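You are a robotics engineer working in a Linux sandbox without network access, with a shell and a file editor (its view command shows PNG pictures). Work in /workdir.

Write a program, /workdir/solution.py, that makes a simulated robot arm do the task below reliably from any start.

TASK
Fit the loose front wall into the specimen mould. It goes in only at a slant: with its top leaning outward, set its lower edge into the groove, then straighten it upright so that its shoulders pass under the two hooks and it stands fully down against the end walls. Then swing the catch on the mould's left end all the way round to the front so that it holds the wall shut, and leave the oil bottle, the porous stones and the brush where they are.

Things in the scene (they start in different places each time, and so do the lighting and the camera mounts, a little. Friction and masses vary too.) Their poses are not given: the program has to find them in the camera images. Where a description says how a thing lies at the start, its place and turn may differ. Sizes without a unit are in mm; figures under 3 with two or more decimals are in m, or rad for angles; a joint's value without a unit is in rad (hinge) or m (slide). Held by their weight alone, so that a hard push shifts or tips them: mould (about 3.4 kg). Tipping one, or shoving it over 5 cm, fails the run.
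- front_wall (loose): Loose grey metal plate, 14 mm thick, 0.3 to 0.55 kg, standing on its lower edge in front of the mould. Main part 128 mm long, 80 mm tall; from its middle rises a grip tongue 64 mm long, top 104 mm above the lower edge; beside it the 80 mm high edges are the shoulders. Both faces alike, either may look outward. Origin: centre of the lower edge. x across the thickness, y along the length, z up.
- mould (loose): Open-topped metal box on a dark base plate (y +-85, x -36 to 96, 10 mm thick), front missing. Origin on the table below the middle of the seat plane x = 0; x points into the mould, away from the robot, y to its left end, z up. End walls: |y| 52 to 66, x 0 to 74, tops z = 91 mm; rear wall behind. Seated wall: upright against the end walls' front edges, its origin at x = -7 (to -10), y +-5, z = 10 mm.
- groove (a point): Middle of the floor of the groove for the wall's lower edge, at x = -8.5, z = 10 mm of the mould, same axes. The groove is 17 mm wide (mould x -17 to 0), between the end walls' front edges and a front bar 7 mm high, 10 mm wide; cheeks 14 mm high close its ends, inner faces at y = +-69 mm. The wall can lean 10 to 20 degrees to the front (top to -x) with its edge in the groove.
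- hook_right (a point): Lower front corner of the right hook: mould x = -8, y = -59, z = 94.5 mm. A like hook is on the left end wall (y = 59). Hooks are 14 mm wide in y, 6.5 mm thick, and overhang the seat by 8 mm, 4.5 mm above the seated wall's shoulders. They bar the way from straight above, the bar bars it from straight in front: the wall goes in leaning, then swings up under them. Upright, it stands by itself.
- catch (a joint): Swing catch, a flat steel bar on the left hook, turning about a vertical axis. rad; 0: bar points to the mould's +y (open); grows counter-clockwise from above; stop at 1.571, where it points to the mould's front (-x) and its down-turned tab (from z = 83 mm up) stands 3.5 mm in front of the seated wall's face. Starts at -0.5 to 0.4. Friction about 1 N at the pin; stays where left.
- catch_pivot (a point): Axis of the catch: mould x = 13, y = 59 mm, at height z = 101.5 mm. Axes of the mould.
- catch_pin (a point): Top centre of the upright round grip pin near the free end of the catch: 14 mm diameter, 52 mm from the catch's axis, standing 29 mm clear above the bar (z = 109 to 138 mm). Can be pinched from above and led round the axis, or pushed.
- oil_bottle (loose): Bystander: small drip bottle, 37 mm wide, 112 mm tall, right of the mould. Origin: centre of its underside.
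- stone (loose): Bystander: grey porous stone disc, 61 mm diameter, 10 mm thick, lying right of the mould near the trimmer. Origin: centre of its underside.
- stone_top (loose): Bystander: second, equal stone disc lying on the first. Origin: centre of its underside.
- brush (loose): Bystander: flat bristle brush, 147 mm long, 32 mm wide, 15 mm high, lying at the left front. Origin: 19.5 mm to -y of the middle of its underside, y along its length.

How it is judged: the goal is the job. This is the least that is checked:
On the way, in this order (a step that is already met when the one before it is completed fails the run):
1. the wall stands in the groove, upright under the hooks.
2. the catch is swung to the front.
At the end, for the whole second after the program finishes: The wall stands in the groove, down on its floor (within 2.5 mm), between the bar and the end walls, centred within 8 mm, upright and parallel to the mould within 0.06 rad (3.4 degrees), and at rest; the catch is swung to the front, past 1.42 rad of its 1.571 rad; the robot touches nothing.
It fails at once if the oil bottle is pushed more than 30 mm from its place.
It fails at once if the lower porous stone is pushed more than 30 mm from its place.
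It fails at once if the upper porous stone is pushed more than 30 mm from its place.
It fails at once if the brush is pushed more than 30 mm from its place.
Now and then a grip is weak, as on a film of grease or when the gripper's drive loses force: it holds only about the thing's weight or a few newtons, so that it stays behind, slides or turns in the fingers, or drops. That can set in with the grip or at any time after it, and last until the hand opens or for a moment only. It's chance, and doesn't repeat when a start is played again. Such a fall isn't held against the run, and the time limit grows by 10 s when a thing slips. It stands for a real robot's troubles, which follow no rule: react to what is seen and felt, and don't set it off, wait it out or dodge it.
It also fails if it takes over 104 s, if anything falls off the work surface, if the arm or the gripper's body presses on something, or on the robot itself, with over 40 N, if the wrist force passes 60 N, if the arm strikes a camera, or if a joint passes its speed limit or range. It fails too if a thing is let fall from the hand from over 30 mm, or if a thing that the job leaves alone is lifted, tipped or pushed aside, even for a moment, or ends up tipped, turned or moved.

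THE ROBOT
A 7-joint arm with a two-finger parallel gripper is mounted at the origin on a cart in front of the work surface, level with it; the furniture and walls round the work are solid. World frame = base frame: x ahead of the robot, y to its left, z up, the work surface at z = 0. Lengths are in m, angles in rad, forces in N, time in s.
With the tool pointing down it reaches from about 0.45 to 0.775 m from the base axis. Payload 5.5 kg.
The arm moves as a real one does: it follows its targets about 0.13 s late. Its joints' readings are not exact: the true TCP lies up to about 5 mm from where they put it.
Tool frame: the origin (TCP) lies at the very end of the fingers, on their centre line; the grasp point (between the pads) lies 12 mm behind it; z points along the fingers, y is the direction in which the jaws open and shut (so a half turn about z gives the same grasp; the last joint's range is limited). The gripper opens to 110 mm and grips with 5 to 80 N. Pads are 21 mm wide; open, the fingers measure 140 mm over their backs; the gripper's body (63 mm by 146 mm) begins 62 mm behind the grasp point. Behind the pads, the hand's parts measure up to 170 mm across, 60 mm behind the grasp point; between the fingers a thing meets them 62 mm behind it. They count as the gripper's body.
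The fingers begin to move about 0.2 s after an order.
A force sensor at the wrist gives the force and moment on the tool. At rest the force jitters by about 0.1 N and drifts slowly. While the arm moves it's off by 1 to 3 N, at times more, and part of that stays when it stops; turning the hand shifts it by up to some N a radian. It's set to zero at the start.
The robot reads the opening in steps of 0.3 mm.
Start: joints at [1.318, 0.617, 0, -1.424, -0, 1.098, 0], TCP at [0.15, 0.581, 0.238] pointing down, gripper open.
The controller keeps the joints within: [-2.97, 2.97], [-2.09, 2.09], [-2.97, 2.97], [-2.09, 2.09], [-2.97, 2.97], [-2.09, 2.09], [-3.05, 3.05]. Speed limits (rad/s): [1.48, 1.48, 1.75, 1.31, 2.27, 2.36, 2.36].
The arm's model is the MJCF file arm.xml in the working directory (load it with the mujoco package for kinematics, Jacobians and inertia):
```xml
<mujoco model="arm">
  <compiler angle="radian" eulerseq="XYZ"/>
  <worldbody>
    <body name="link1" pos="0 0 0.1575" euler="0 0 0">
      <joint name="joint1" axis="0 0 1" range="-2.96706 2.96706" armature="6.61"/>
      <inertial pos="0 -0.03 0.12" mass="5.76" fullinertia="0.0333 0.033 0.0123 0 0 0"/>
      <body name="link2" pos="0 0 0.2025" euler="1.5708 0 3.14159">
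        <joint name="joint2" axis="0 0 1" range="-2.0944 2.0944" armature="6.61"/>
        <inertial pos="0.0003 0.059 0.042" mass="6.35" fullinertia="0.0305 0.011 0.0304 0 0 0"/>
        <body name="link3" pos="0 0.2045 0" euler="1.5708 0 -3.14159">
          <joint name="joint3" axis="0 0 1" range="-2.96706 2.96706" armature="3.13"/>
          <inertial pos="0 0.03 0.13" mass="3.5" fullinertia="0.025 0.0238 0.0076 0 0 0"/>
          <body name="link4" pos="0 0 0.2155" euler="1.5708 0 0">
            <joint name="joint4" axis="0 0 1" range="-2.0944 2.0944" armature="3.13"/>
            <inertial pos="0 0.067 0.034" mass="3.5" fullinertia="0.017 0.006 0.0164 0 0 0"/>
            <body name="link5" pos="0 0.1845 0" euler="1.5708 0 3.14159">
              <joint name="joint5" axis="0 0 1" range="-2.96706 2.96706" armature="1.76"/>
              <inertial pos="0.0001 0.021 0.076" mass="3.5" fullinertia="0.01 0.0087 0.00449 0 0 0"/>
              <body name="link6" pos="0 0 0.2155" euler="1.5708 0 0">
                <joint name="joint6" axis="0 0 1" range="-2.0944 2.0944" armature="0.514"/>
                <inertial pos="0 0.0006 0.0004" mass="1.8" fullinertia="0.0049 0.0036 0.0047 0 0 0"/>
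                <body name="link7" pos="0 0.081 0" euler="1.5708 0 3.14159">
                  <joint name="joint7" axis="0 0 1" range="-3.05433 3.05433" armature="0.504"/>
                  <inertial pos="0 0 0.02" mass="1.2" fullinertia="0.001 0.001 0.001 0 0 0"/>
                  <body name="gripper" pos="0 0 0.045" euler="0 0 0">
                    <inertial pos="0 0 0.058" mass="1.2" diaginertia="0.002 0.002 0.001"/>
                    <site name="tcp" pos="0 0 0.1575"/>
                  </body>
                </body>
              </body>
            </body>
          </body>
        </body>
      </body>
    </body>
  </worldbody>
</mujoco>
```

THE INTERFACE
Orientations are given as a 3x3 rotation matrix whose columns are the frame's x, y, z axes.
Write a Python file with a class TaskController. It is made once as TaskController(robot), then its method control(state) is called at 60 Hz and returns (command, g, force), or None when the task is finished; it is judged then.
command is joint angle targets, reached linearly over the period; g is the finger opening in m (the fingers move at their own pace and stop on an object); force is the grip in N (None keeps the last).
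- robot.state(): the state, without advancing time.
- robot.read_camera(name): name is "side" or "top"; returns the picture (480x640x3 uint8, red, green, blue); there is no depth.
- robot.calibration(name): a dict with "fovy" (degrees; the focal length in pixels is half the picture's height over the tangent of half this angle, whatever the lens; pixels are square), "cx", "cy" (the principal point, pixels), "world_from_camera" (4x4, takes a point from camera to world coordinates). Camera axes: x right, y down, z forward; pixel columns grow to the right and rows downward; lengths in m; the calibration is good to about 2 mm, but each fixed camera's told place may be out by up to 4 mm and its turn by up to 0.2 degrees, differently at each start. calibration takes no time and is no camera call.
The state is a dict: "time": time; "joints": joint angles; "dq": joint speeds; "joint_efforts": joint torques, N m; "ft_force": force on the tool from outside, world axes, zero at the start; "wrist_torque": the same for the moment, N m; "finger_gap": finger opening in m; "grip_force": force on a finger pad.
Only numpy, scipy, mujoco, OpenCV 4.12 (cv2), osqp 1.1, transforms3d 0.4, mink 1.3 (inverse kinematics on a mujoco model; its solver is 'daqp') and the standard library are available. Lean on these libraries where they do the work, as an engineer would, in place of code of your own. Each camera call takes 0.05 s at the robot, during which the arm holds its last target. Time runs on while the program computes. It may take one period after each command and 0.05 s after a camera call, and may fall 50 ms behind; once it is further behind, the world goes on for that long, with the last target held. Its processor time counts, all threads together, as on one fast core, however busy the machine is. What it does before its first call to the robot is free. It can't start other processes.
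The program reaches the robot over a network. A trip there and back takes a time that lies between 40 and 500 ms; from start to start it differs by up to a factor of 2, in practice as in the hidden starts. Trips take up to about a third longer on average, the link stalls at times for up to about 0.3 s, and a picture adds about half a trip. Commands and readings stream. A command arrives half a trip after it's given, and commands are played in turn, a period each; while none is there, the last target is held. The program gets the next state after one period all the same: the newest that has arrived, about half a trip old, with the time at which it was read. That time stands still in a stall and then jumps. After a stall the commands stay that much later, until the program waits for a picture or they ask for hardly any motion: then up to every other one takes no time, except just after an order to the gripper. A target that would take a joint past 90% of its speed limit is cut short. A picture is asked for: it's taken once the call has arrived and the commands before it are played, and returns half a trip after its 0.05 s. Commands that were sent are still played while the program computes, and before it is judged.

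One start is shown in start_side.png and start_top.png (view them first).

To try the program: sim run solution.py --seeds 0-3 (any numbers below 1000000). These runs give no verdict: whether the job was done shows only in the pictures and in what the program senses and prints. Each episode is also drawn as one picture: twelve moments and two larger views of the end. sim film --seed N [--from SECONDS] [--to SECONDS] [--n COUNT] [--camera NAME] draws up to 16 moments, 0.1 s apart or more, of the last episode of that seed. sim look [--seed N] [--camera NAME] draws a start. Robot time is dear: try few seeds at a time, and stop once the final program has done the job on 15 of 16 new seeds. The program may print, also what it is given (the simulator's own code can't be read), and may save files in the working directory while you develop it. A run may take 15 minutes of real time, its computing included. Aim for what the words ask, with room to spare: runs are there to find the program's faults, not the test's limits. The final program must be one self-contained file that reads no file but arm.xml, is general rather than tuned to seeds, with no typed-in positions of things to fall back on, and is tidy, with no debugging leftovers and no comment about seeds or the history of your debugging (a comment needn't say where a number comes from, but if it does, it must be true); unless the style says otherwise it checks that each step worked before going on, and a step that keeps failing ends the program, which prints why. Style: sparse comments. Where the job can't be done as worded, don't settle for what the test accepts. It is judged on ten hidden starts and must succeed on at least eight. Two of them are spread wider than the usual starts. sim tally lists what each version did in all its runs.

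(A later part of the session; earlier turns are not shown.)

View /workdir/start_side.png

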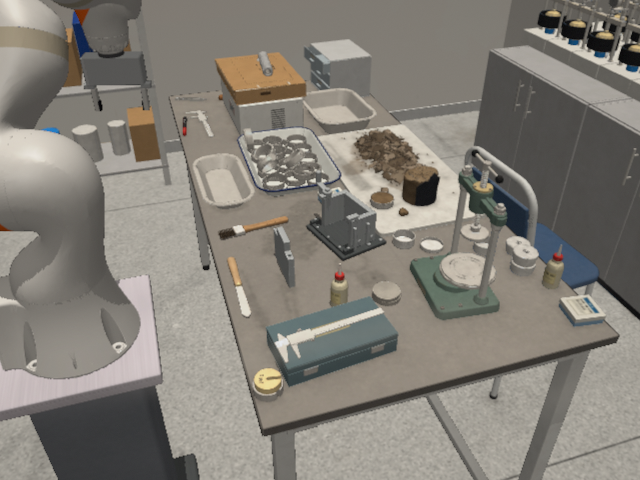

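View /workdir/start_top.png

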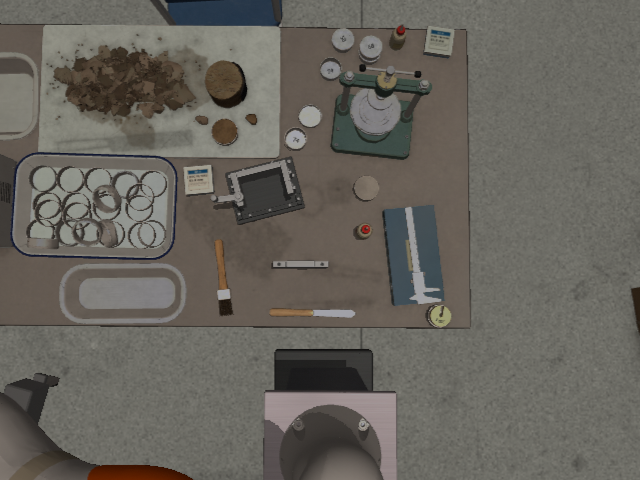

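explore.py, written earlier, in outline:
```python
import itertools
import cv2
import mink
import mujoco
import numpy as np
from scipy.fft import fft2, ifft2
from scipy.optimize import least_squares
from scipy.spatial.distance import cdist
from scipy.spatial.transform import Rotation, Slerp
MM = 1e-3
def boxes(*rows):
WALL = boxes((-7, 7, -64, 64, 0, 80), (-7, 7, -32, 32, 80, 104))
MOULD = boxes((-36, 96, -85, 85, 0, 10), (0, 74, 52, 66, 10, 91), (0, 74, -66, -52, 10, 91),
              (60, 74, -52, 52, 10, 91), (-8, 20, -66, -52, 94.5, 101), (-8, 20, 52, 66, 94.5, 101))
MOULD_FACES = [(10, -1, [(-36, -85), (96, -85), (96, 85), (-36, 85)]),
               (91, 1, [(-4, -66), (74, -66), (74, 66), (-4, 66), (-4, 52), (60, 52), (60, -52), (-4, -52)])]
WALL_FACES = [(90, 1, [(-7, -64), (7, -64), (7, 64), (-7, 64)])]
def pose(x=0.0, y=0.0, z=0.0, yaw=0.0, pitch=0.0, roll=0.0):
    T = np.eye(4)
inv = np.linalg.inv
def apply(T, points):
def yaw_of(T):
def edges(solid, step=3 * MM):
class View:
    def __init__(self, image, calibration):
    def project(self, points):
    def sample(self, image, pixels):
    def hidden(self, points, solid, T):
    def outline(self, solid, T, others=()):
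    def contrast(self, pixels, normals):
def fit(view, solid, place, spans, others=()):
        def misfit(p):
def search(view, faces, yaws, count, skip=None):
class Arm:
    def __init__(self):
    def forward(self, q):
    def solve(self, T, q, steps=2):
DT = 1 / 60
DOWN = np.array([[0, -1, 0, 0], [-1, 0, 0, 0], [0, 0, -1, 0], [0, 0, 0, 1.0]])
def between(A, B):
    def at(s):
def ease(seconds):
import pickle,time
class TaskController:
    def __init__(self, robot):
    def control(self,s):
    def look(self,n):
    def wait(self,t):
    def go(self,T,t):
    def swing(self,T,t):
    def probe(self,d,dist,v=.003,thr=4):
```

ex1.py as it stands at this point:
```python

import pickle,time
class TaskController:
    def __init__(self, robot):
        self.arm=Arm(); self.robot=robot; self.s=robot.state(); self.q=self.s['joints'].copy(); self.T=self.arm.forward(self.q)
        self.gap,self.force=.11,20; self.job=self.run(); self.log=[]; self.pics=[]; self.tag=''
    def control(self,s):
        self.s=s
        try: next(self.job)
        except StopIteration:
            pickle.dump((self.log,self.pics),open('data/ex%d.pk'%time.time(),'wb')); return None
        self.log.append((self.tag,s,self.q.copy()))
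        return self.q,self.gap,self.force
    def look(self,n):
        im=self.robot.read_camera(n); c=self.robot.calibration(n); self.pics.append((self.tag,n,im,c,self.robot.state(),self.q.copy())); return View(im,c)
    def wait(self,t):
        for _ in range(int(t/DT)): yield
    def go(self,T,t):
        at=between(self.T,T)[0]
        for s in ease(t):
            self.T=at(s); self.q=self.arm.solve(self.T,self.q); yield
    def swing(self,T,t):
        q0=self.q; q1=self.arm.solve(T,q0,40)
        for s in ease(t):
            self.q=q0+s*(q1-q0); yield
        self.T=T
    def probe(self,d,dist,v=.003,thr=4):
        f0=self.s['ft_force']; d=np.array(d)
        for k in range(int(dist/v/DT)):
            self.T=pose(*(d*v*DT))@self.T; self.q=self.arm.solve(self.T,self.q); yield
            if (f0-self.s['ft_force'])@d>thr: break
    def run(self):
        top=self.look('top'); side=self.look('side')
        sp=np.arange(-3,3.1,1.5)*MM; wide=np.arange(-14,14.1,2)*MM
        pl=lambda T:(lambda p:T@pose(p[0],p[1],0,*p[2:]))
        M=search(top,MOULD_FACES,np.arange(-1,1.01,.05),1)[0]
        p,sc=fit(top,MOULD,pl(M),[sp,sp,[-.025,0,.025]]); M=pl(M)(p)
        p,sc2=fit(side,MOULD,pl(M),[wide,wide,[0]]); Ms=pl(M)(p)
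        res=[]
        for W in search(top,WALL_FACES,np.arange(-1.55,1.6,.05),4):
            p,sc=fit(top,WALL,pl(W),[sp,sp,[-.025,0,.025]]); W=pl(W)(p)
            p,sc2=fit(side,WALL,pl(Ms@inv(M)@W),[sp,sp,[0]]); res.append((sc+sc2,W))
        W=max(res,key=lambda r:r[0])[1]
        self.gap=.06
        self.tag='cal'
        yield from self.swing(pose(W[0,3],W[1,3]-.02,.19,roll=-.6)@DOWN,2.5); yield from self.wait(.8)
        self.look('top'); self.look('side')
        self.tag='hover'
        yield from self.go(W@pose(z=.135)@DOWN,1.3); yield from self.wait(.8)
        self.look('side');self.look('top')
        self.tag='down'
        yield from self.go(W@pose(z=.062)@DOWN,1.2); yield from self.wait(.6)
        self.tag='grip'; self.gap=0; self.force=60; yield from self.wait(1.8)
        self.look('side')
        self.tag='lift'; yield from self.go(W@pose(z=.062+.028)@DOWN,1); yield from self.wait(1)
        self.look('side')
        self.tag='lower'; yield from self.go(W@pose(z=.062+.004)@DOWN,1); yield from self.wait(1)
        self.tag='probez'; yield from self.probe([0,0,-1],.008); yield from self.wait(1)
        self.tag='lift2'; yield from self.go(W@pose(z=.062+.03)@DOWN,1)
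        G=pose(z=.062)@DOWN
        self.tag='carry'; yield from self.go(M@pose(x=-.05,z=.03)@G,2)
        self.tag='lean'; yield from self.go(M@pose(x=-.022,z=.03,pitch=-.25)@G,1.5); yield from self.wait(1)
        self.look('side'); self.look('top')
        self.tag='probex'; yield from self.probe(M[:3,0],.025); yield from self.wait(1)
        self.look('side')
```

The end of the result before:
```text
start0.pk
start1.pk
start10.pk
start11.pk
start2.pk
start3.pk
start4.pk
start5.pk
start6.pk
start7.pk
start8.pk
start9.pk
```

```bash
cd /workdir; python - <<'E'
s=open('ex1.py').read()
s=s.replace("self.log=[];","self.f=open('data/ex%d.pk'%time.time(),'wb');")
s=s.replace("pickle.dump((self.log,self.pics),open('data/ex%d.pk'%time.time(),'wb')); return None","return None")
s=s.replace("self.log.append((self.tag,s,self.q.copy()))","pickle.dump(('s',self.tag,s,self.q.copy()),self.f); self.f.flush()")
s=s.replace("self.pics.append((self.tag,n,im,c,self.robot.state(),self.q.copy()))","pickle.dump(('p',self.tag,n,im,c,self.robot.state(),self.q.copy()),self.f)")
s=s.replace("z=.062+.004)@DOWN,1)","z=.062+.002)@DOWN,1)")
s=s.replace("self.tag='probez'; yield from self.probe([0,0,-1],.008); yield from self.wait(1)","self.tag='probez'; self.force=15; yield from self.probe([0,0,-1],.004,v=.001,thr=3); yield from self.wait(1); self.force=60")
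s=s.replace("self.probe(M[:3,0],.025)","self.probe(M[:3,0],.025,v=.003,thr=3)")
open('ex1.py','w').write(s)
E
cat vis.py arm.py ex1.py > explore.py; sim run explore.py --seeds 4
cat > lg.py <<'E'
import pickle,glob,sys,numpy as np
def load(f):
    S,P=[],[]
    with open(f,'rb') as h:
        while True:
            try: r=pickle.load(h)
            except Exception: break
            (S if r[0]=='s' else P).append(r[1:])
    return S,P
if __name__=='__main__':
    from explore import *
    np.set_printoptions(precision=2,suppress=True,linewidth=200)
    S,P=load(sorted(glob.glob('data/ex*.pk'))[-1]); a=Arm()
    for i,(tag,s,q) in enumerate(S):
        if i%(6 if 'probe' in tag or tag=='grip' else 15)==0:
            print(tag,'%.2f'%s['time'],a.forward(q)[:3,3]*1e3,(a.forward(s['joints'])-a.forward(q))[:3,3]*1e3,s['ft_force'],s['wrist_torque'],'%.1f %.1f'%(s['finger_gap']*1e3,s['grip_force']))
E
python lg.py
```

```text
seed 4: ran (37.38 s, 0.31 s of it while the program computed)
  peaks (forces smoothed over 0.04 s; joint_speed as a share of its limit): {'wrist_N': 31.32, 'joint_speed': 0.37}
seed 4 drawn, picture: /workdir/pics/film_14_4.png
1 run
cal 0.00 [150.15 580.91 237.49] [-0.09  0.05  0.01] [0. 0. 0.] [ 0.01 -0.01  0.01] 110.5 0.0
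cal 1.65 [170.19 569.57 234.14] [-20.11  11.38   3.37] [-0.08 -0.05  0.08] [-0.    0.01 -0.  ] 110.5 0.0
cal 1.90 [217.85 538.4  226.37] [-67.5   42.41  11.11] [-0.82  0.46  0.27] [0.02 0.05 0.  ] 110.5 0.0
cal 2.15 [280.29 486.77 216.61] [-113.21   84.57   18.02] [-1.35  1.48  0.24] [ 0.05  0.08 -0.  ] 67.7 0.0
cal 2.40 [344.2  416.01 207.08] [-132.52  126.78   20.28] [-0.29  0.58 -0.82] [ 0.13  0.09 -0.01] 60.2 0.0
cal 2.65 [398.39 331.46 199.35] [-125.67  162.36   18.41] [-0.23  0.58  0.91] [0.22 0.11 0.  ] 59.8 0.0
cal 2.90 [436.21 242.   194.11] [-99.34 183.41  14.04] [0.44 1.31 0.9 ] [0.33 0.13 0.01] 59.8 0.0
cal 3.15 [456.57 158.04 191.26] [-64.04 184.33   8.92] [0.62 0.73 0.7 ] [0.46 0.13 0.01] 59.8 0.0
cal 3.40 [463.3   89.25 190.15] [-30.85 163.98   4.49] [1.57 0.57 0.49] [0.56 0.1  0.01] 59.8 0.0
cal 3.65 [462.91  43.38 189.96] [ -8.07 124.92   1.55] [ 0.24  0.63 -1.14] [0.66 0.06 0.01] 59.8 0.0
cal 3.90 [461.79  26.73 190.  ] [ 1.18 70.71  0.24] [-0.07 -0.31 -0.43] [0.73 0.04 0.01] 59.8 0.0
cal 4.15 [461.79  26.73 190.  ] [ 1.36 21.88 -0.03] [ 0.02 -1.03  0.26] [0.78 0.01 0.  ] 59.8 0.0
cal 4.40 [461.79  26.73 190.  ] [ 0.11  1.41 -0.  ] [ 0.36 -0.12  0.66] [ 0.82 -0.02  0.  ] 59.8 0.0
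cal 4.65 [461.79  26.73 190.  ] [ 0.    0.03 -0.  ] [0.42 0.79 0.57] [ 0.85 -0.02 -0.  ] 59.8 0.0
hover 6.18 [461.79  27.97 186.58] [-0.   -1.24  3.42] [0.59 0.68 0.78] [ 0.86 -0.02 -0.  ] 59.8 0.0
hover 6.43 [461.79  32.14 175.12] [-0.   -5.42 14.88] [0.47 0.49 0.54] [ 0.85 -0.01 -0.  ] 59.8 0.0
hover 6.68 [461.79  37.68 159.89] [-0.02 -9.81 27.16] [0.19 0.78 0.69] [ 0.81 -0.02 -0.01] 59.8 0.0
hover 6.93 [461.79  42.94 145.42] [ -0.19 -11.29  30.98] [1.11 1.21 1.07] [ 0.66 -0.03 -0.01] 59.8 0.0
hover 7.18 [461.79  46.29 136.22] [-0.41 -9.22 25.24] [ 0.71 -0.04  0.54] [ 0.43 -0.03 -0.01] 59.8 0.0
hover 7.43 [461.79  46.73 135.  ] [-0.43 -4.34 11.9 ] [ 0.29 -0.06  0.01] [ 0.19 -0.01 -0.  ] 59.8 0.0
hover 7.68 [461.79  46.73 135.  ] [-0.16 -0.87  2.18] [ 0.51 -0.64 -0.27] [ 0.02 -0.01 -0.  ] 59.8 0.0
hover 7.93 [461.79  46.73 135.  ] [-0.02 -0.07  0.05] [ 0.41  0.05 -0.04] [ 0.   -0.02 -0.01] 59.8 0.0
down 9.47 [461.79  46.73 134.02] [0.   0.   0.99] [ 0.49 -0.06  0.04] [ 0.   -0.02  0.01] 59.8 0.0
down 9.72 [461.79  46.73 121.56] [ 0.   -0.01 13.44] [ 0.47  0.03 -0.19] [ 0.01 -0.02 -0.01] 59.8 0.0
down 9.97 [461.79  46.73 100.75] [ 0.04  0.01 33.4 ] [ 0.42 -0.22  0.84] [ 0.   -0.02 -0.01] 59.8 0.0
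down 10.22 [461.79  46.73  79.17] [ 0.07  0.01 44.16] [0.49 0.27 0.59] [ 0.   -0.02  0.  ] 59.8 0.0
down 10.47 [461.79  46.73  64.44] [ 0.06 -0.01 38.98] [ 0.11 -0.29 -0.01] [ 0.   -0.01 -0.01] 59.8 0.0
down 10.72 [461.79  46.73  62.  ] [ 0.03 -0.01 19.82] [-0.11 -0.51 -0.58] [ 0.01  0.   -0.  ] 59.8 0.0
down 10.97 [461.79  46.73  62.  ] [-0.04 -0.01  4.12] [ 0.57  0.05 -0.41] [ 0.   -0.01 -0.01] 59.8 0.0
grip 11.28 [461.79  46.73  62.  ] [-0.01  0.    0.05] [ 0.2  -0.14  0.35] [ 0. -0. -0.] 59.8 0.0
grip 11.38 [461.79  46.73  62.  ] [0.   0.01 0.01] [ 0.19 -0.08  0.22] [ 0.01 -0.01  0.  ] 59.8 0.0
grip 11.47 [461.79  46.73  62.  ] [-0.  0.  0.] [ 0.25 -0.06  0.25] [ 0.01 -0.01  0.  ] 59.8 0.0
grip 11.57 [461.79  46.73  62.  ] [-0.  0. -0.] [ 0.1  -0.19  0.06] [-0.   -0.01 -0.  ] 59.8 0.0
grip 11.68 [461.79  46.73  62.  ] [ 0.   -0.02  0.  ] [ 0.2  -0.25  0.21] [ 0.   -0.01  0.  ] 59.8 0.0
grip 11.78 [461.79  46.73  62.  ] [ 0.    0.   -0.01] [ 0.21 -0.15  0.02] [-0.01 -0.01 -0.01] 59.8 0.0
grip 11.88 [461.79  46.73  62.  ] [-0.02 -0.   -0.01] [ 0.14 -0.29  0.18] [0. 0. 0.] 48.4 0.0
grip 11.97 [461.79  46.73  62.  ] [ 0.14 -0.    0.04] [14.5   0.83 -6.2 ] [ 0.29 -1.07 -0.05] 13.7 59.7
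grip 12.07 [461.79  46.73  62.  ] [-0.06 -0.01 -0.03] [ 0.01 -0.1  -0.71] [-0.04  0.07 -0.  ] 13.7 60.0
grip 12.18 [461.79  46.73  62.  ] [-0.05 -0.   -0.02] [ 0.09 -0.07 -0.66] [-0.03  0.07 -0.  ] 13.7 60.0
grip 12.28 [461.79  46.73  62.  ] [-0.07 -0.01 -0.03] [ 0.17 -0.17 -0.79] [-0.03  0.07 -0.  ] 13.7 60.0
grip 12.38 [461.79  46.73  62.  ] [-0.05 -0.01 -0.02] [ 0.02 -0.22 -0.85] [-0.03  0.06  0.  ] 13.7 60.0
grip 12.47 [461.79  46.73  62.  ] [-0.05 -0.02 -0.02] [ 0.12 -0.1  -0.71] [-0.04  0.06 -0.  ] 13.7 60.0
grip 12.57 [461.79  46.73  62.  ] [-0.05 -0.   -0.03] [ 0.34 -0.04 -0.7 ] [-0.03  0.06 -0.  ] 13.7 60.0
grip 12.68 [461.79  46.73  62.  ] [-0.05 -0.03 -0.03] [ 0.19 -0.08 -0.81] [-0.03  0.08 -0.  ] 13.7 60.0
grip 12.78 [461.79  46.73  62.  ] [-0.02 -0.01 -0.02] [ 0.44 -0.08 -1.25] [ 0.   -0.03 -0.  ] 13.7 31.7
grip 12.88 [461.79  46.73  62.  ] [-0.02 -0.01 -0.03] [ 0.48 -0.23 -1.09] [-0.   -0.03 -0.  ] 13.7 31.3
grip 12.97 [461.79  46.73  62.  ] [-0.03 -0.01 -0.03] [ 0.52 -0.31 -1.14] [-0.   -0.03 -0.01] 13.7 31.3
lift 13.88 [461.79  46.73  65.27] [-0.02 -0.   -3.29] [ 0.54 -0.25 -1.22] [-0.01 -0.03  0.  ] 13.7 31.3
lift 14.12 [461.79  46.73  74.28] [ -0.02  -0.01 -12.31] [ 0.26 -0.17 -1.6 ] [-0.   -0.03 -0.  ] 13.7 31.3
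lift 14.38 [461.79  46.73  84.12] [ -0.09  -0.01 -19.47] [ 0.43 -0.17 -3.12] [ 0.   -0.05 -0.01] 13.7 31.3
lift 14.62 [461.79  46.73  89.8 ] [ -0.09  -0.02 -16.76] [ 0.23 -0.04 -2.76] [ 0.    0.01 -0.  ] 13.7 31.3
lift 14.88 [461.79  46.73  90.  ] [-0.08 -0.01 -7.15] [ 0.34 -0.16 -3.29] [0.01 0.05 0.  ] 13.7 31.3
lift 15.12 [461.79  46.73  90.  ] [-0.08 -0.   -0.88] [ 0.22 -0.23 -2.78] [-0.01  0.03 -0.  ] 13.7 31.3
lift 15.38 [461.79  46.73  90.  ] [-0.09 -0.01 -0.09] [ 0.23 -0.33 -3.09] [0.   0.01 0.01] 13.7 31.3
lift 15.62 [461.79  46.73  90.  ] [-0.09 -0.01 -0.07] [ 0.18 -0.17 -3.3 ] [-0.    0.02 -0.  ] 13.7 31.3
lower 16.52 [461.79  46.73  87.38] [-0.09 -0.    2.55] [ 0.2  -0.37 -3.25] [0. 0. 0.] 13.7 31.3
lower 16.77 [461.79  46.73  79.23] [-0.09 -0.02 10.71] [ 0.57 -0.27 -3.12] [0.01 0.01 0.  ] 13.7 31.3
lower 17.02 [461.79  46.73  70.  ] [ 0.04  0.01 17.89] [-0.17 -0.18  3.37] [0.01 0.18 0.  ] 13.7 31.3
lower 17.27 [461.79  46.73  64.32] [-0.    0.01 16.02] [-0.63 -0.43  3.1 ] [ 0.02  0.22 -0.01] 13.7 31.3
lower 17.52 [461.79  46.73  64.  ] [0.   0.   7.17] [-0.27  0.14  3.06] [ 0.02  0.15 -0.  ] 13.7 31.3
lower 17.77 [461.79  46.73  64.  ] [0.   0.01 0.99] [ 0.25 -0.13  2.77] [ 0.01  0.11 -0.01] 13.7 31.3
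lower 18.02 [461.79  46.73  64.  ] [ 0.01 -0.01  0.06] [-0.1   0.09  3.12] [ 0.01  0.15 -0.01] 13.7 31.3
lower 18.27 [461.79  46.73  64.  ] [0.02 0.   0.05] [-0.13 -0.28  3.18] [ 0.01  0.15 -0.01] 13.7 31.3
probez 18.37 [461.79  46.73  63.97] [0.02 0.02 0.09] [-0.28 -0.24  3.21] [ 0.02  0.15 -0.01] 13.7 31.3
probez 18.47 [461.79  46.73  63.87] [0.01 0.01 0.18] [-0.13 -0.1   3.2 ] [ 0.    0.15 -0.01] 13.7 31.3
probez 18.57 [461.79  46.73  63.77] [0.01 0.01 0.28] [-0.12 -0.31  3.24] [ 0.01  0.16 -0.  ] 13.7 31.3
probez 18.67 [461.79  46.73  63.67] [0.02 0.01 0.39] [-0.15 -0.    3.27] [ 0.    0.15 -0.  ] 13.7 31.3
probez 18.77 [461.79  46.73  63.57] [0.   0.01 0.47] [ 0.15 -0.13  2.26] [-0.01  0.1   0.  ] 14.1 15.0
probez 18.87 [461.79  46.73  63.47] [0.01 0.   0.56] [-0.4  -0.32  5.39] [-0.01  0.21 -0.01] 14.1 15.0
probez 18.97 [461.79  46.73  63.45] [0.05 0.   0.56] [-1.21 -0.35 10.02] [-0.04  0.41 -0.  ] 14.1 15.0
probez 19.07 [461.79  46.73  63.45] [0.07 0.01 0.54] [-2.2  -0.43 15.19] [-0.07  0.64  0.  ] 14.1 15.0
probez 19.17 [461.79  46.73  63.45] [0.1  0.01 0.52] [-3.22 -0.68 20.15] [-0.08  0.86 -0.  ] 14.1 15.0
probez 19.27 [461.79  46.73  63.45] [ 0.13 -0.    0.49] [-4.02 -1.04 25.12] [-0.11  1.06 -0.01] 14.1 15.0
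probez 19.37 [461.79  46.73  63.45] [0.17 0.01 0.48] [-4.53 -1.01 28.77] [-0.14  1.18 -0.01] 14.1 15.0
probez 19.47 [461.79  46.73  63.45] [0.19 0.01 0.47] [-4.91 -1.08 29.64] [-0.15  1.24  0.01] 14.1 15.0
probez 19.57 [461.79  46.73  63.45] [0.19 0.   0.47] [-4.88 -1.09 29.89] [-0.16  1.25 -0.  ] 14.1 15.0
probez 19.67 [461.79  46.73  63.45] [ 0.19 -0.01  0.47] [-4.81 -1.12 29.97] [-0.15  1.24 -0.  ] 14.1 15.0
probez 19.77 [461.79  46.73  63.45] [ 0.18 -0.    0.46] [-5.02 -0.86 29.96] [-0.15  1.25  0.01] 14.1 15.0
probez 19.87 [461.79  46.73  63.45] [ 0.19 -0.    0.47] [-4.85 -1.07 29.84] [-0.15  1.24 -0.  ] 14.1 15.0
lift2 20.02 [461.79  46.73  64.79] [ 0.2  -0.01 -0.87] [-4.86 -0.99 29.81] [-0.16  1.25 -0.01] 14.1 15.0
lift2 20.27 [461.79  46.73  72.57] [ 0.19 -0.   -8.65] [-4.66 -1.04 29.86] [-0.15  1.25 -0.  ] 14.1 15.0
lift2 20.52 [461.79  46.73  82.88] [ -0.09  -0.01 -18.34] [ 0.36 -0.15 -4.25] [ 0.01 -0.01 -0.01] 13.7 60.0
lift2 20.77 [461.79  46.73  90.66] [ -0.1   -0.   -19.23] [ 0.21 -0.28 -4.25] [ 0.   -0.01  0.  ] 13.7 60.0
carry 21.02 [462.37  47.36  92.  ] [ -0.68  -0.64 -10.49] [ 0.1  -0.23 -3.92] [ 0.01 -0.   -0.  ] 13.7 60.0
carry 21.27 [467.02  52.38  92.  ] [-5.3  -5.67 -2.32] [ 0.06  0.05 -3.38] [-0.01 -0.01  0.01] 13.7 60.0
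carry 21.52 [475.18  61.22  92.  ] [-13.03 -13.99  -0.15] [-0.08 -0.31 -3.79] [-0.01  0.02 -0.01] 13.7 60.0
carry 21.77 [485.5   72.38  92.  ] [-19.23 -20.72  -0.1 ] [ 0.13 -0.33 -3.87] [-0.01 -0.    0.01] 13.7 60.0
carry 22.02 [496.59  84.37  92.  ] [-22.57 -24.34  -0.09] [ 0.63  0.34 -3.72] [-0. -0. -0.] 13.7 60.0
carry 22.27 [507.09  95.73  92.  ] [-23.   -24.81  -0.1 ] [ 0.77 -0.27 -4.34] [-0.01 -0.01 -0.  ] 13.7 60.0
carry 22.52 [515.62 104.96  92.  ] [-20.5  -22.12  -0.1 ] [ 0.69 -0.13 -4.12] [-0.01 -0.02  0.  ] 13.7 60.0
carry 22.77 [520.82 110.58  92.  ] [-15.1  -16.27  -0.11] [ 0.05 -0.13 -3.41] [ 0.01 -0.    0.  ] 13.7 60.0
lean 23.02 [521.92 111.62  91.98] [-7.43 -7.79 -0.09] [ 0.4   0.14 -3.76] [ 0.01 -0.03  0.  ] 13.7 60.0
lean 23.27 [523.47 111.75  91.74] [-3.34 -1.82  0.15] [ 0.7  -0.25 -3.58] [ 0.01 -0.03  0.01] 13.7 60.0
lean 23.52 [526.13 111.99  91.33] [-4.37 -0.44  0.52] [ 0.62 -0.46 -3.83] [-0.01 -0.   -0.  ] 13.7 60.0
lean 23.77 [529.21 112.26  90.86] [-6.05 -0.54  0.77] [ 0.56 -0.5  -3.9 ] [-0.01  0.06 -0.  ] 13.7 60.0
lean 24.02 [532.05 112.51  90.43] [-6.37 -0.61  0.8 ] [ 0.53 -0.24 -3.87] [-0.02  0.17 -0.01] 13.7 60.0
lean 24.27 [533.96 112.68  90.14] [-5.26 -0.52  0.61] [ 0.23 -0.5  -4.22] [-0.04  0.31 -0.01] 13.7 60.0
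lean 24.52 [534.38 112.72  90.07] [-2.83 -0.32  0.24] [ 0.18 -0.17 -4.41] [-0.05  0.44 -0.  ] 13.7 60.0
lean 24.77 [534.38 112.72  90.07] [-0.85 -0.13 -0.08] [ 0.53 -0.44 -4.11] [-0.06  0.54 -0.01] 13.7 60.0
lean 25.02 [534.38 112.72  90.07] [-0.22 -0.05 -0.14] [ 0.13 -0.63 -4.22] [-0.06  0.57  0.  ] 13.7 60.0
lean 25.27 [534.38 112.72  90.07] [-0.18 -0.03 -0.14] [ 0.33 -0.42 -4.26] [-0.05  0.57 -0.01] 13.7 60.0
probex 26.75 [534.48 112.73  90.07] [-0.27 -0.04 -0.13] [-0.03 -0.43 -4.24] [-0.06  0.58 -0.  ] 13.7 60.0
probex 26.85 [534.78 112.75  90.07] [-0.57 -0.07 -0.13] [ 0.16 -0.28 -4.27] [-0.06  0.57  0.  ] 13.7 60.0
probex 26.95 [535.08 112.78  90.07] [-0.88 -0.11 -0.14] [ 0.16 -0.34 -4.19] [-0.06  0.57 -0.  ] 13.7 60.0
probex 27.05 [535.38 112.81  90.07] [-1.17 -0.12 -0.14] [ 0.09 -0.45 -4.24] [-0.06  0.57  0.  ] 13.7 60.0
probex 27.15 [535.67 112.83  90.07] [-1.47 -0.15 -0.14] [ 0.16 -0.42 -4.17] [-0.06  0.58 -0.01] 13.7 60.0
probex 27.25 [535.97 112.86  90.07] [-1.69 -0.18 -0.14] [ 0.3  -0.33 -4.16] [-0.07  0.58 -0.01] 13.7 60.0
probex 27.35 [536.27 112.89  90.07] [-1.77 -0.2  -0.15] [ 0.33 -0.39 -3.95] [-0.05  0.57 -0.  ] 13.7 60.0
probex 27.45 [536.57 112.91  90.07] [-1.75 -0.19 -0.13] [ 0.16 -0.57 -4.12] [-0.05  0.57 -0.  ] 13.7 60.0
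probex 27.55 [536.87 112.94  90.07] [-1.76 -0.19 -0.15] [ 0.31 -0.36 -4.03] [-0.06  0.57 -0.  ] 13.7 60.0
probex 27.65 [537.17 112.97  90.07] [-1.78 -0.18 -0.15] [ 0.13 -0.39 -4.24] [-0.06  0.57 -0.01] 13.7 60.0
probex 27.75 [537.47 112.99  90.07] [-1.76 -0.17 -0.14] [ 0.21 -0.43 -4.05] [-0.06  0.57 -0.01] 13.7 60.0
probex 27.85 [537.77 113.02  90.07] [-1.76 -0.18 -0.14] [ 0.33 -0.65 -4.2 ] [-0.05  0.56 -0.  ] 13.7 60.0
probex 27.95 [538.06 113.04  90.07] [-1.76 -0.19 -0.15] [ 0.27 -0.48 -4.17] [-0.06  0.57 -0.01] 13.7 60.0
probex 28.05 [538.36 113.07  90.07] [-1.76 -0.19 -0.14] [ 0.19 -0.41 -4.48] [-0.06  0.57 -0.  ] 13.7 60.0
probex 28.15 [538.66 113.1   90.07] [-1.75 -0.18 -0.14] [ 0.13 -0.19 -4.48] [-0.06  0.57 -0.01] 13.7 60.0
probex 28.25 [538.96 113.12  90.07] [-1.76 -0.2  -0.14] [ 0.16 -0.57 -4.36] [-0.06  0.56  0.  ] 13.7 60.0
probex 28.35 [539.26 113.15  90.07] [-1.77 -0.19 -0.15] [ 0.17 -0.61 -4.23] [-0.05  0.56 -0.  ] 13.7 60.0
probex 28.45 [539.56 113.18  90.07] [-1.77 -0.19 -0.15] [ 0.28 -0.48 -4.19] [-0.07  0.57 -0.01] 13.7 60.0
probex 28.55 [539.86 113.2   90.07] [-1.76 -0.17 -0.14] [ 0.15 -0.71 -4.11] [-0.07  0.56 -0.01] 13.7 60.0
probex 28.65 [540.16 113.23  90.07] [-1.77 -0.19 -0.14] [ 0.21 -0.67 -4.14] [-0.07  0.57  0.  ] 13.7 60.0
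probex 28.75 [540.46 113.26  90.07] [-1.77 -0.17 -0.15] [ 0.34 -0.51 -4.21] [-0.06  0.57 -0.  ] 13.7 60.0
probex 28.85 [540.75 113.28  90.07] [-1.76 -0.19 -0.14] [ 0.22 -0.75 -4.41] [-0.06  0.58  0.  ] 13.7 60.0
probex 28.95 [541.05 113.31  90.07] [-1.77 -0.19 -0.16] [ 0.07 -0.6  -4.04] [-0.07  0.57  0.  ] 13.7 60.0
probex 29.05 [541.35 113.34  90.07] [-1.76 -0.19 -0.14] [ 0.07 -0.54 -4.1 ] [-0.06  0.57  0.  ] 13.7 60.0
probex 29.15 [541.65 113.36  90.07] [-1.77 -0.17 -0.15] [ 0.19 -0.14 -4.36] [-0.06  0.57 -0.01] 13.7 60.0
probex 29.25 [541.95 113.39  90.07] [-1.77 -0.18 -0.14] [-0.   -0.34 -4.37] [-0.06  0.57 -0.  ] 13.7 60.0
probex 29.35 [542.25 113.41  90.07] [-1.76 -0.18 -0.13] [-0.   -0.37 -4.3 ] [-0.06  0.57  0.  ] 13.7 60.0
probex 29.45 [542.55 113.44  90.07] [-1.77 -0.18 -0.15] [ 0.3  -0.39 -4.21] [-0.06  0.57 -0.  ] 13.7 60.0
probex 29.55 [542.85 113.47  90.07] [-1.77 -0.19 -0.15] [ 0.21 -0.54 -4.29] [-0.06  0.57  0.  ] 13.7 60.0
probex 29.65 [543.15 113.49  90.07] [-1.78 -0.19 -0.15] [ 0.09 -0.19 -4.4 ] [-0.05  0.58  0.  ] 13.7 60.0
probex 29.75 [543.44 113.52  90.07] [-1.76 -0.18 -0.14] [ 0.16 -0.61 -4.49] [-0.06  0.57 -0.  ] 13.7 60.0
probex 29.85 [543.74 113.55  90.07] [-1.77 -0.2  -0.15] [ 0.13 -0.38 -4.41] [-0.06  0.57  0.  ] 13.7 60.0
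probex 29.95 [544.04 113.57  90.07] [-1.76 -0.2  -0.13] [ 0.1  -0.55 -4.4 ] [-0.07  0.58 -0.  ] 13.7 60.0
probex 30.05 [544.34 113.6   90.07] [-1.77 -0.18 -0.15] [ 0.18 -0.57 -4.45] [-0.06  0.57  0.  ] 13.7 60.0
probex 30.15 [544.64 113.63  90.07] [-1.76 -0.19 -0.14] [ 0.05 -0.33 -4.3 ] [-0.07  0.56 -0.01] 13.7 60.0
probex 30.25 [544.94 113.65  90.07] [-1.77 -0.18 -0.15] [ 0.1  -0.37 -4.4 ] [-0.06  0.56  0.  ] 13.7 60.0
probex 30.35 [545.24 113.68  90.07] [-1.76 -0.19 -0.14] [ 0.22 -0.35 -4.39] [-0.05  0.57 -0.  ] 13.7 60.0
probex 30.45 [545.54 113.7   90.07] [-1.75 -0.18 -0.14] [ 0.32 -0.32 -4.69] [-0.06  0.57 -0.  ] 13.7 60.0
probex 30.55 [545.83 113.73  90.07] [-1.76 -0.18 -0.14] [ 0.13 -0.3  -4.38] [-0.07  0.56 -0.  ] 13.7 60.0
probex 30.65 [546.13 113.76  90.07] [-1.76 -0.18 -0.15] [ 0.24 -0.2  -4.39] [-0.05  0.57 -0.  ] 13.7 60.0
probex 30.75 [546.43 113.78  90.07] [-1.77 -0.17 -0.15] [ 0.24 -0.25 -4.19] [-0.06  0.56 -0.01] 13.7 60.0
probex 30.85 [546.73 113.81  90.07] [-1.77 -0.19 -0.15] [ 0.16 -0.17 -4.45] [-0.05  0.57 -0.  ] 13.7 60.0
probex 30.95 [547.03 113.84  90.07] [-1.76 -0.18 -0.13] [ 0.43 -0.08 -4.39] [-0.06  0.57 -0.  ] 13.7 60.0
probex 31.05 [547.33 113.86  90.07] [-1.76 -0.18 -0.14] [ 0.36 -0.41 -4.53] [-0.05  0.57  0.  ] 13.7 60.0
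probex 31.15 [547.63 113.89  90.07] [-1.76 -0.16 -0.14] [ 0.2  -0.25 -4.38] [-0.06  0.57  0.  ] 13.7 60.0
probex 31.25 [547.93 113.92  90.07] [-1.77 -0.17 -0.15] [ 0.34 -0.47 -4.34] [-0.07  0.58 -0.  ] 13.7 60.0
probex 31.35 [548.23 113.94  90.07] [-1.76 -0.19 -0.14] [ 0.28 -0.49 -4.43] [-0.06  0.57  0.  ] 13.7 60.0
probex 31.45 [548.52 113.97  90.07] [-1.76 -0.18 -0.14] [-0.02 -0.3  -4.38] [-0.06  0.57 -0.  ] 13.7 60.0
probex 31.55 [548.82 114.    90.07] [-1.77 -0.18 -0.15] [ 0.09 -0.55 -4.46] [-0.06  0.56 -0.01] 13.7 60.0
probex 31.65 [549.12 114.02  90.07] [-1.76 -0.18 -0.14] [ 0.1  -0.3  -4.23] [-0.05  0.58 -0.01] 13.7 60.0
probex 31.75 [549.42 114.05  90.07] [-1.76 -0.18 -0.15] [ 0.12 -0.47 -4.45] [-0.06  0.57 -0.  ] 13.7 60.0
probex 31.85 [549.72 114.07  90.07] [-1.77 -0.18 -0.15] [ 0.22 -0.48 -4.33] [-0.05  0.56 -0.  ] 13.7 60.0
probex 31.95 [550.02 114.1   90.07] [-1.76 -0.19 -0.15] [ 0.2  -0.58 -4.22] [-0.07  0.57 -0.  ] 13.7 60.0
probex 32.05 [550.32 114.13  90.07] [-1.75 -0.2  -0.14] [ 0.21 -0.59 -4.3 ] [-0.07  0.57 -0.01] 13.7 60.0
probex 32.15 [550.62 114.15  90.07] [-1.76 -0.18 -0.15] [ 0.09 -0.56 -4.59] [-0.07  0.58 -0.  ] 13.7 60.0
probex 32.25 [550.91 114.18  90.07] [-1.76 -0.19 -0.14] [ 0.08 -0.61 -4.42] [-0.07  0.58 -0.01] 13.7 60.0
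probex 32.35 [551.21 114.21  90.07] [-1.77 -0.17 -0.15] [ 0.15 -0.58 -4.34] [-0.07  0.57 -0.  ] 13.7 60.0
probex 32.45 [551.51 114.23  90.07] [-1.77 -0.18 -0.15] [ 0.09 -0.43 -4.49] [-0.06  0.57 -0.  ] 13.7 60.0
probex 32.55 [551.81 114.26  90.07] [-1.77 -0.18 -0.15] [-0.11 -0.47 -4.41] [-0.06  0.57  0.  ] 13.7 60.0
probex 32.65 [552.11 114.29  90.07] [-1.77 -0.18 -0.16] [-0.04 -0.33 -4.34] [-0.06  0.56 -0.  ] 13.7 60.0
probex 32.75 [552.41 114.31  90.07] [-1.76 -0.18 -0.14] [ 0.2  -0.44 -4.21] [-0.06  0.57  0.01] 13.7 60.0
probex 32.85 [552.71 114.34  90.07] [-1.76 -0.18 -0.15] [ 0.01 -0.37 -4.22] [-0.05  0.57 -0.  ] 13.7 60.0
probex 32.95 [553.01 114.37  90.07] [-1.76 -0.19 -0.15] [ 0.02 -0.61 -4.34] [-0.06  0.57 -0.  ] 13.7 60.0
probex 33.05 [553.31 114.39  90.07] [-1.76 -0.18 -0.15] [ 0.11 -0.59 -4.12] [-0.06  0.57  0.  ] 13.7 60.0
probex 33.15 [553.6  114.42  90.07] [-1.76 -0.18 -0.14] [ 0.01 -0.45 -4.23] [-0.06  0.57  0.  ] 13.7 60.0
probex 33.25 [553.9  114.44  90.07] [-1.77 -0.19 -0.15] [ 0.34 -0.62 -4.21] [-0.06  0.58 -0.  ] 13.7 60.0
probex 33.35 [554.2  114.47  90.07] [-1.77 -0.18 -0.15] [ 0.36 -0.45 -4.06] [-0.06  0.57 -0.01] 13.7 60.0
probex 33.45 [554.5  114.5   90.07] [-1.77 -0.19 -0.15] [ 0.15 -0.41 -4.29] [-0.06  0.57 -0.  ] 13.7 60.0
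probex 33.55 [554.8  114.52  90.07] [-1.77 -0.18 -0.15] [ 0.23 -0.19 -4.34] [-0.05  0.57 -0.01] 13.7 60.0
probex 33.65 [555.1  114.55  90.07] [-1.78 -0.18 -0.16] [ 0.28 -0.35 -4.37] [-0.06  0.57 -0.01] 13.7 60.0
probex 33.75 [555.4  114.58  90.07] [-1.76 -0.18 -0.15] [ 0.08 -0.47 -4.23] [-0.06  0.57 -0.  ] 13.7 60.0
probex 33.85 [555.7  114.6   90.07] [-1.77 -0.19 -0.15] [ 0.3  -0.39 -4.35] [-0.06  0.57 -0.  ] 13.7 60.0
probex 33.95 [556.   114.63  90.07] [-1.77 -0.19 -0.15] [ 0.23 -0.68 -4.21] [-0.07  0.57  0.  ] 13.7 60.0
probex 34.05 [556.29 114.66  90.07] [-1.82 -0.19 -0.18] [-0.54 -0.37 -4.08] [-0.08  0.78  0.05] 13.7 60.0
probex 34.15 [556.59 114.68  90.07] [-1.93 -0.21 -0.22] [-1.64 -0.71 -4.11] [-0.09  1.03  0.11] 13.7 60.0
probex 34.25 [556.84 114.7   90.07] [-2.   -0.23 -0.28] [-2.97 -0.77 -3.54] [-0.12  1.31  0.17] 13.7 60.0
probex 34.35 [556.84 114.7   90.07] [-1.8  -0.2  -0.31] [-4.01 -1.06 -3.48] [-0.14  1.58  0.24] 13.7 60.0
probex 34.45 [556.84 114.7   90.07] [-1.62 -0.2  -0.38] [-5.18 -1.29 -3.48] [-0.15  1.88  0.3 ] 13.7 60.1
probex 34.55 [556.84 114.7   90.07] [-1.43 -0.18 -0.43] [-6.4  -1.29 -2.95] [-0.18  2.16  0.38] 13.7 60.1
probex 34.65 [556.84 114.7   90.07] [-1.14 -0.12 -0.43] [-5.9  -0.36 -3.62] [-0.05  2.1   0.36] 13.7 60.1
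probex 34.75 [556.84 114.7   90.07] [-0.97 -0.1  -0.46] [-6.65 -0.49 -3.4 ] [-0.05  2.26  0.32] 13.7 60.1
probex 34.85 [556.84 114.7   90.07] [-0.9  -0.1  -0.47] [-6.66 -0.61 -3.23] [-0.07  2.27  0.32] 13.7 60.1
probex 34.95 [556.84 114.7   90.07] [-0.89 -0.09 -0.48] [-6.71 -0.53 -3.  ] [-0.06  2.26  0.31] 13.7 60.1
probex 35.05 [556.84 114.7   90.07] [-0.89 -0.1  -0.46] [-6.67 -0.55 -3.18] [-0.08  2.26  0.32] 13.7 60.1
probex 35.15 [556.84 114.7   90.07] [-0.89 -0.1  -0.47] [-6.81 -0.61 -3.39] [-0.08  2.26  0.32] 13.7 60.1
```

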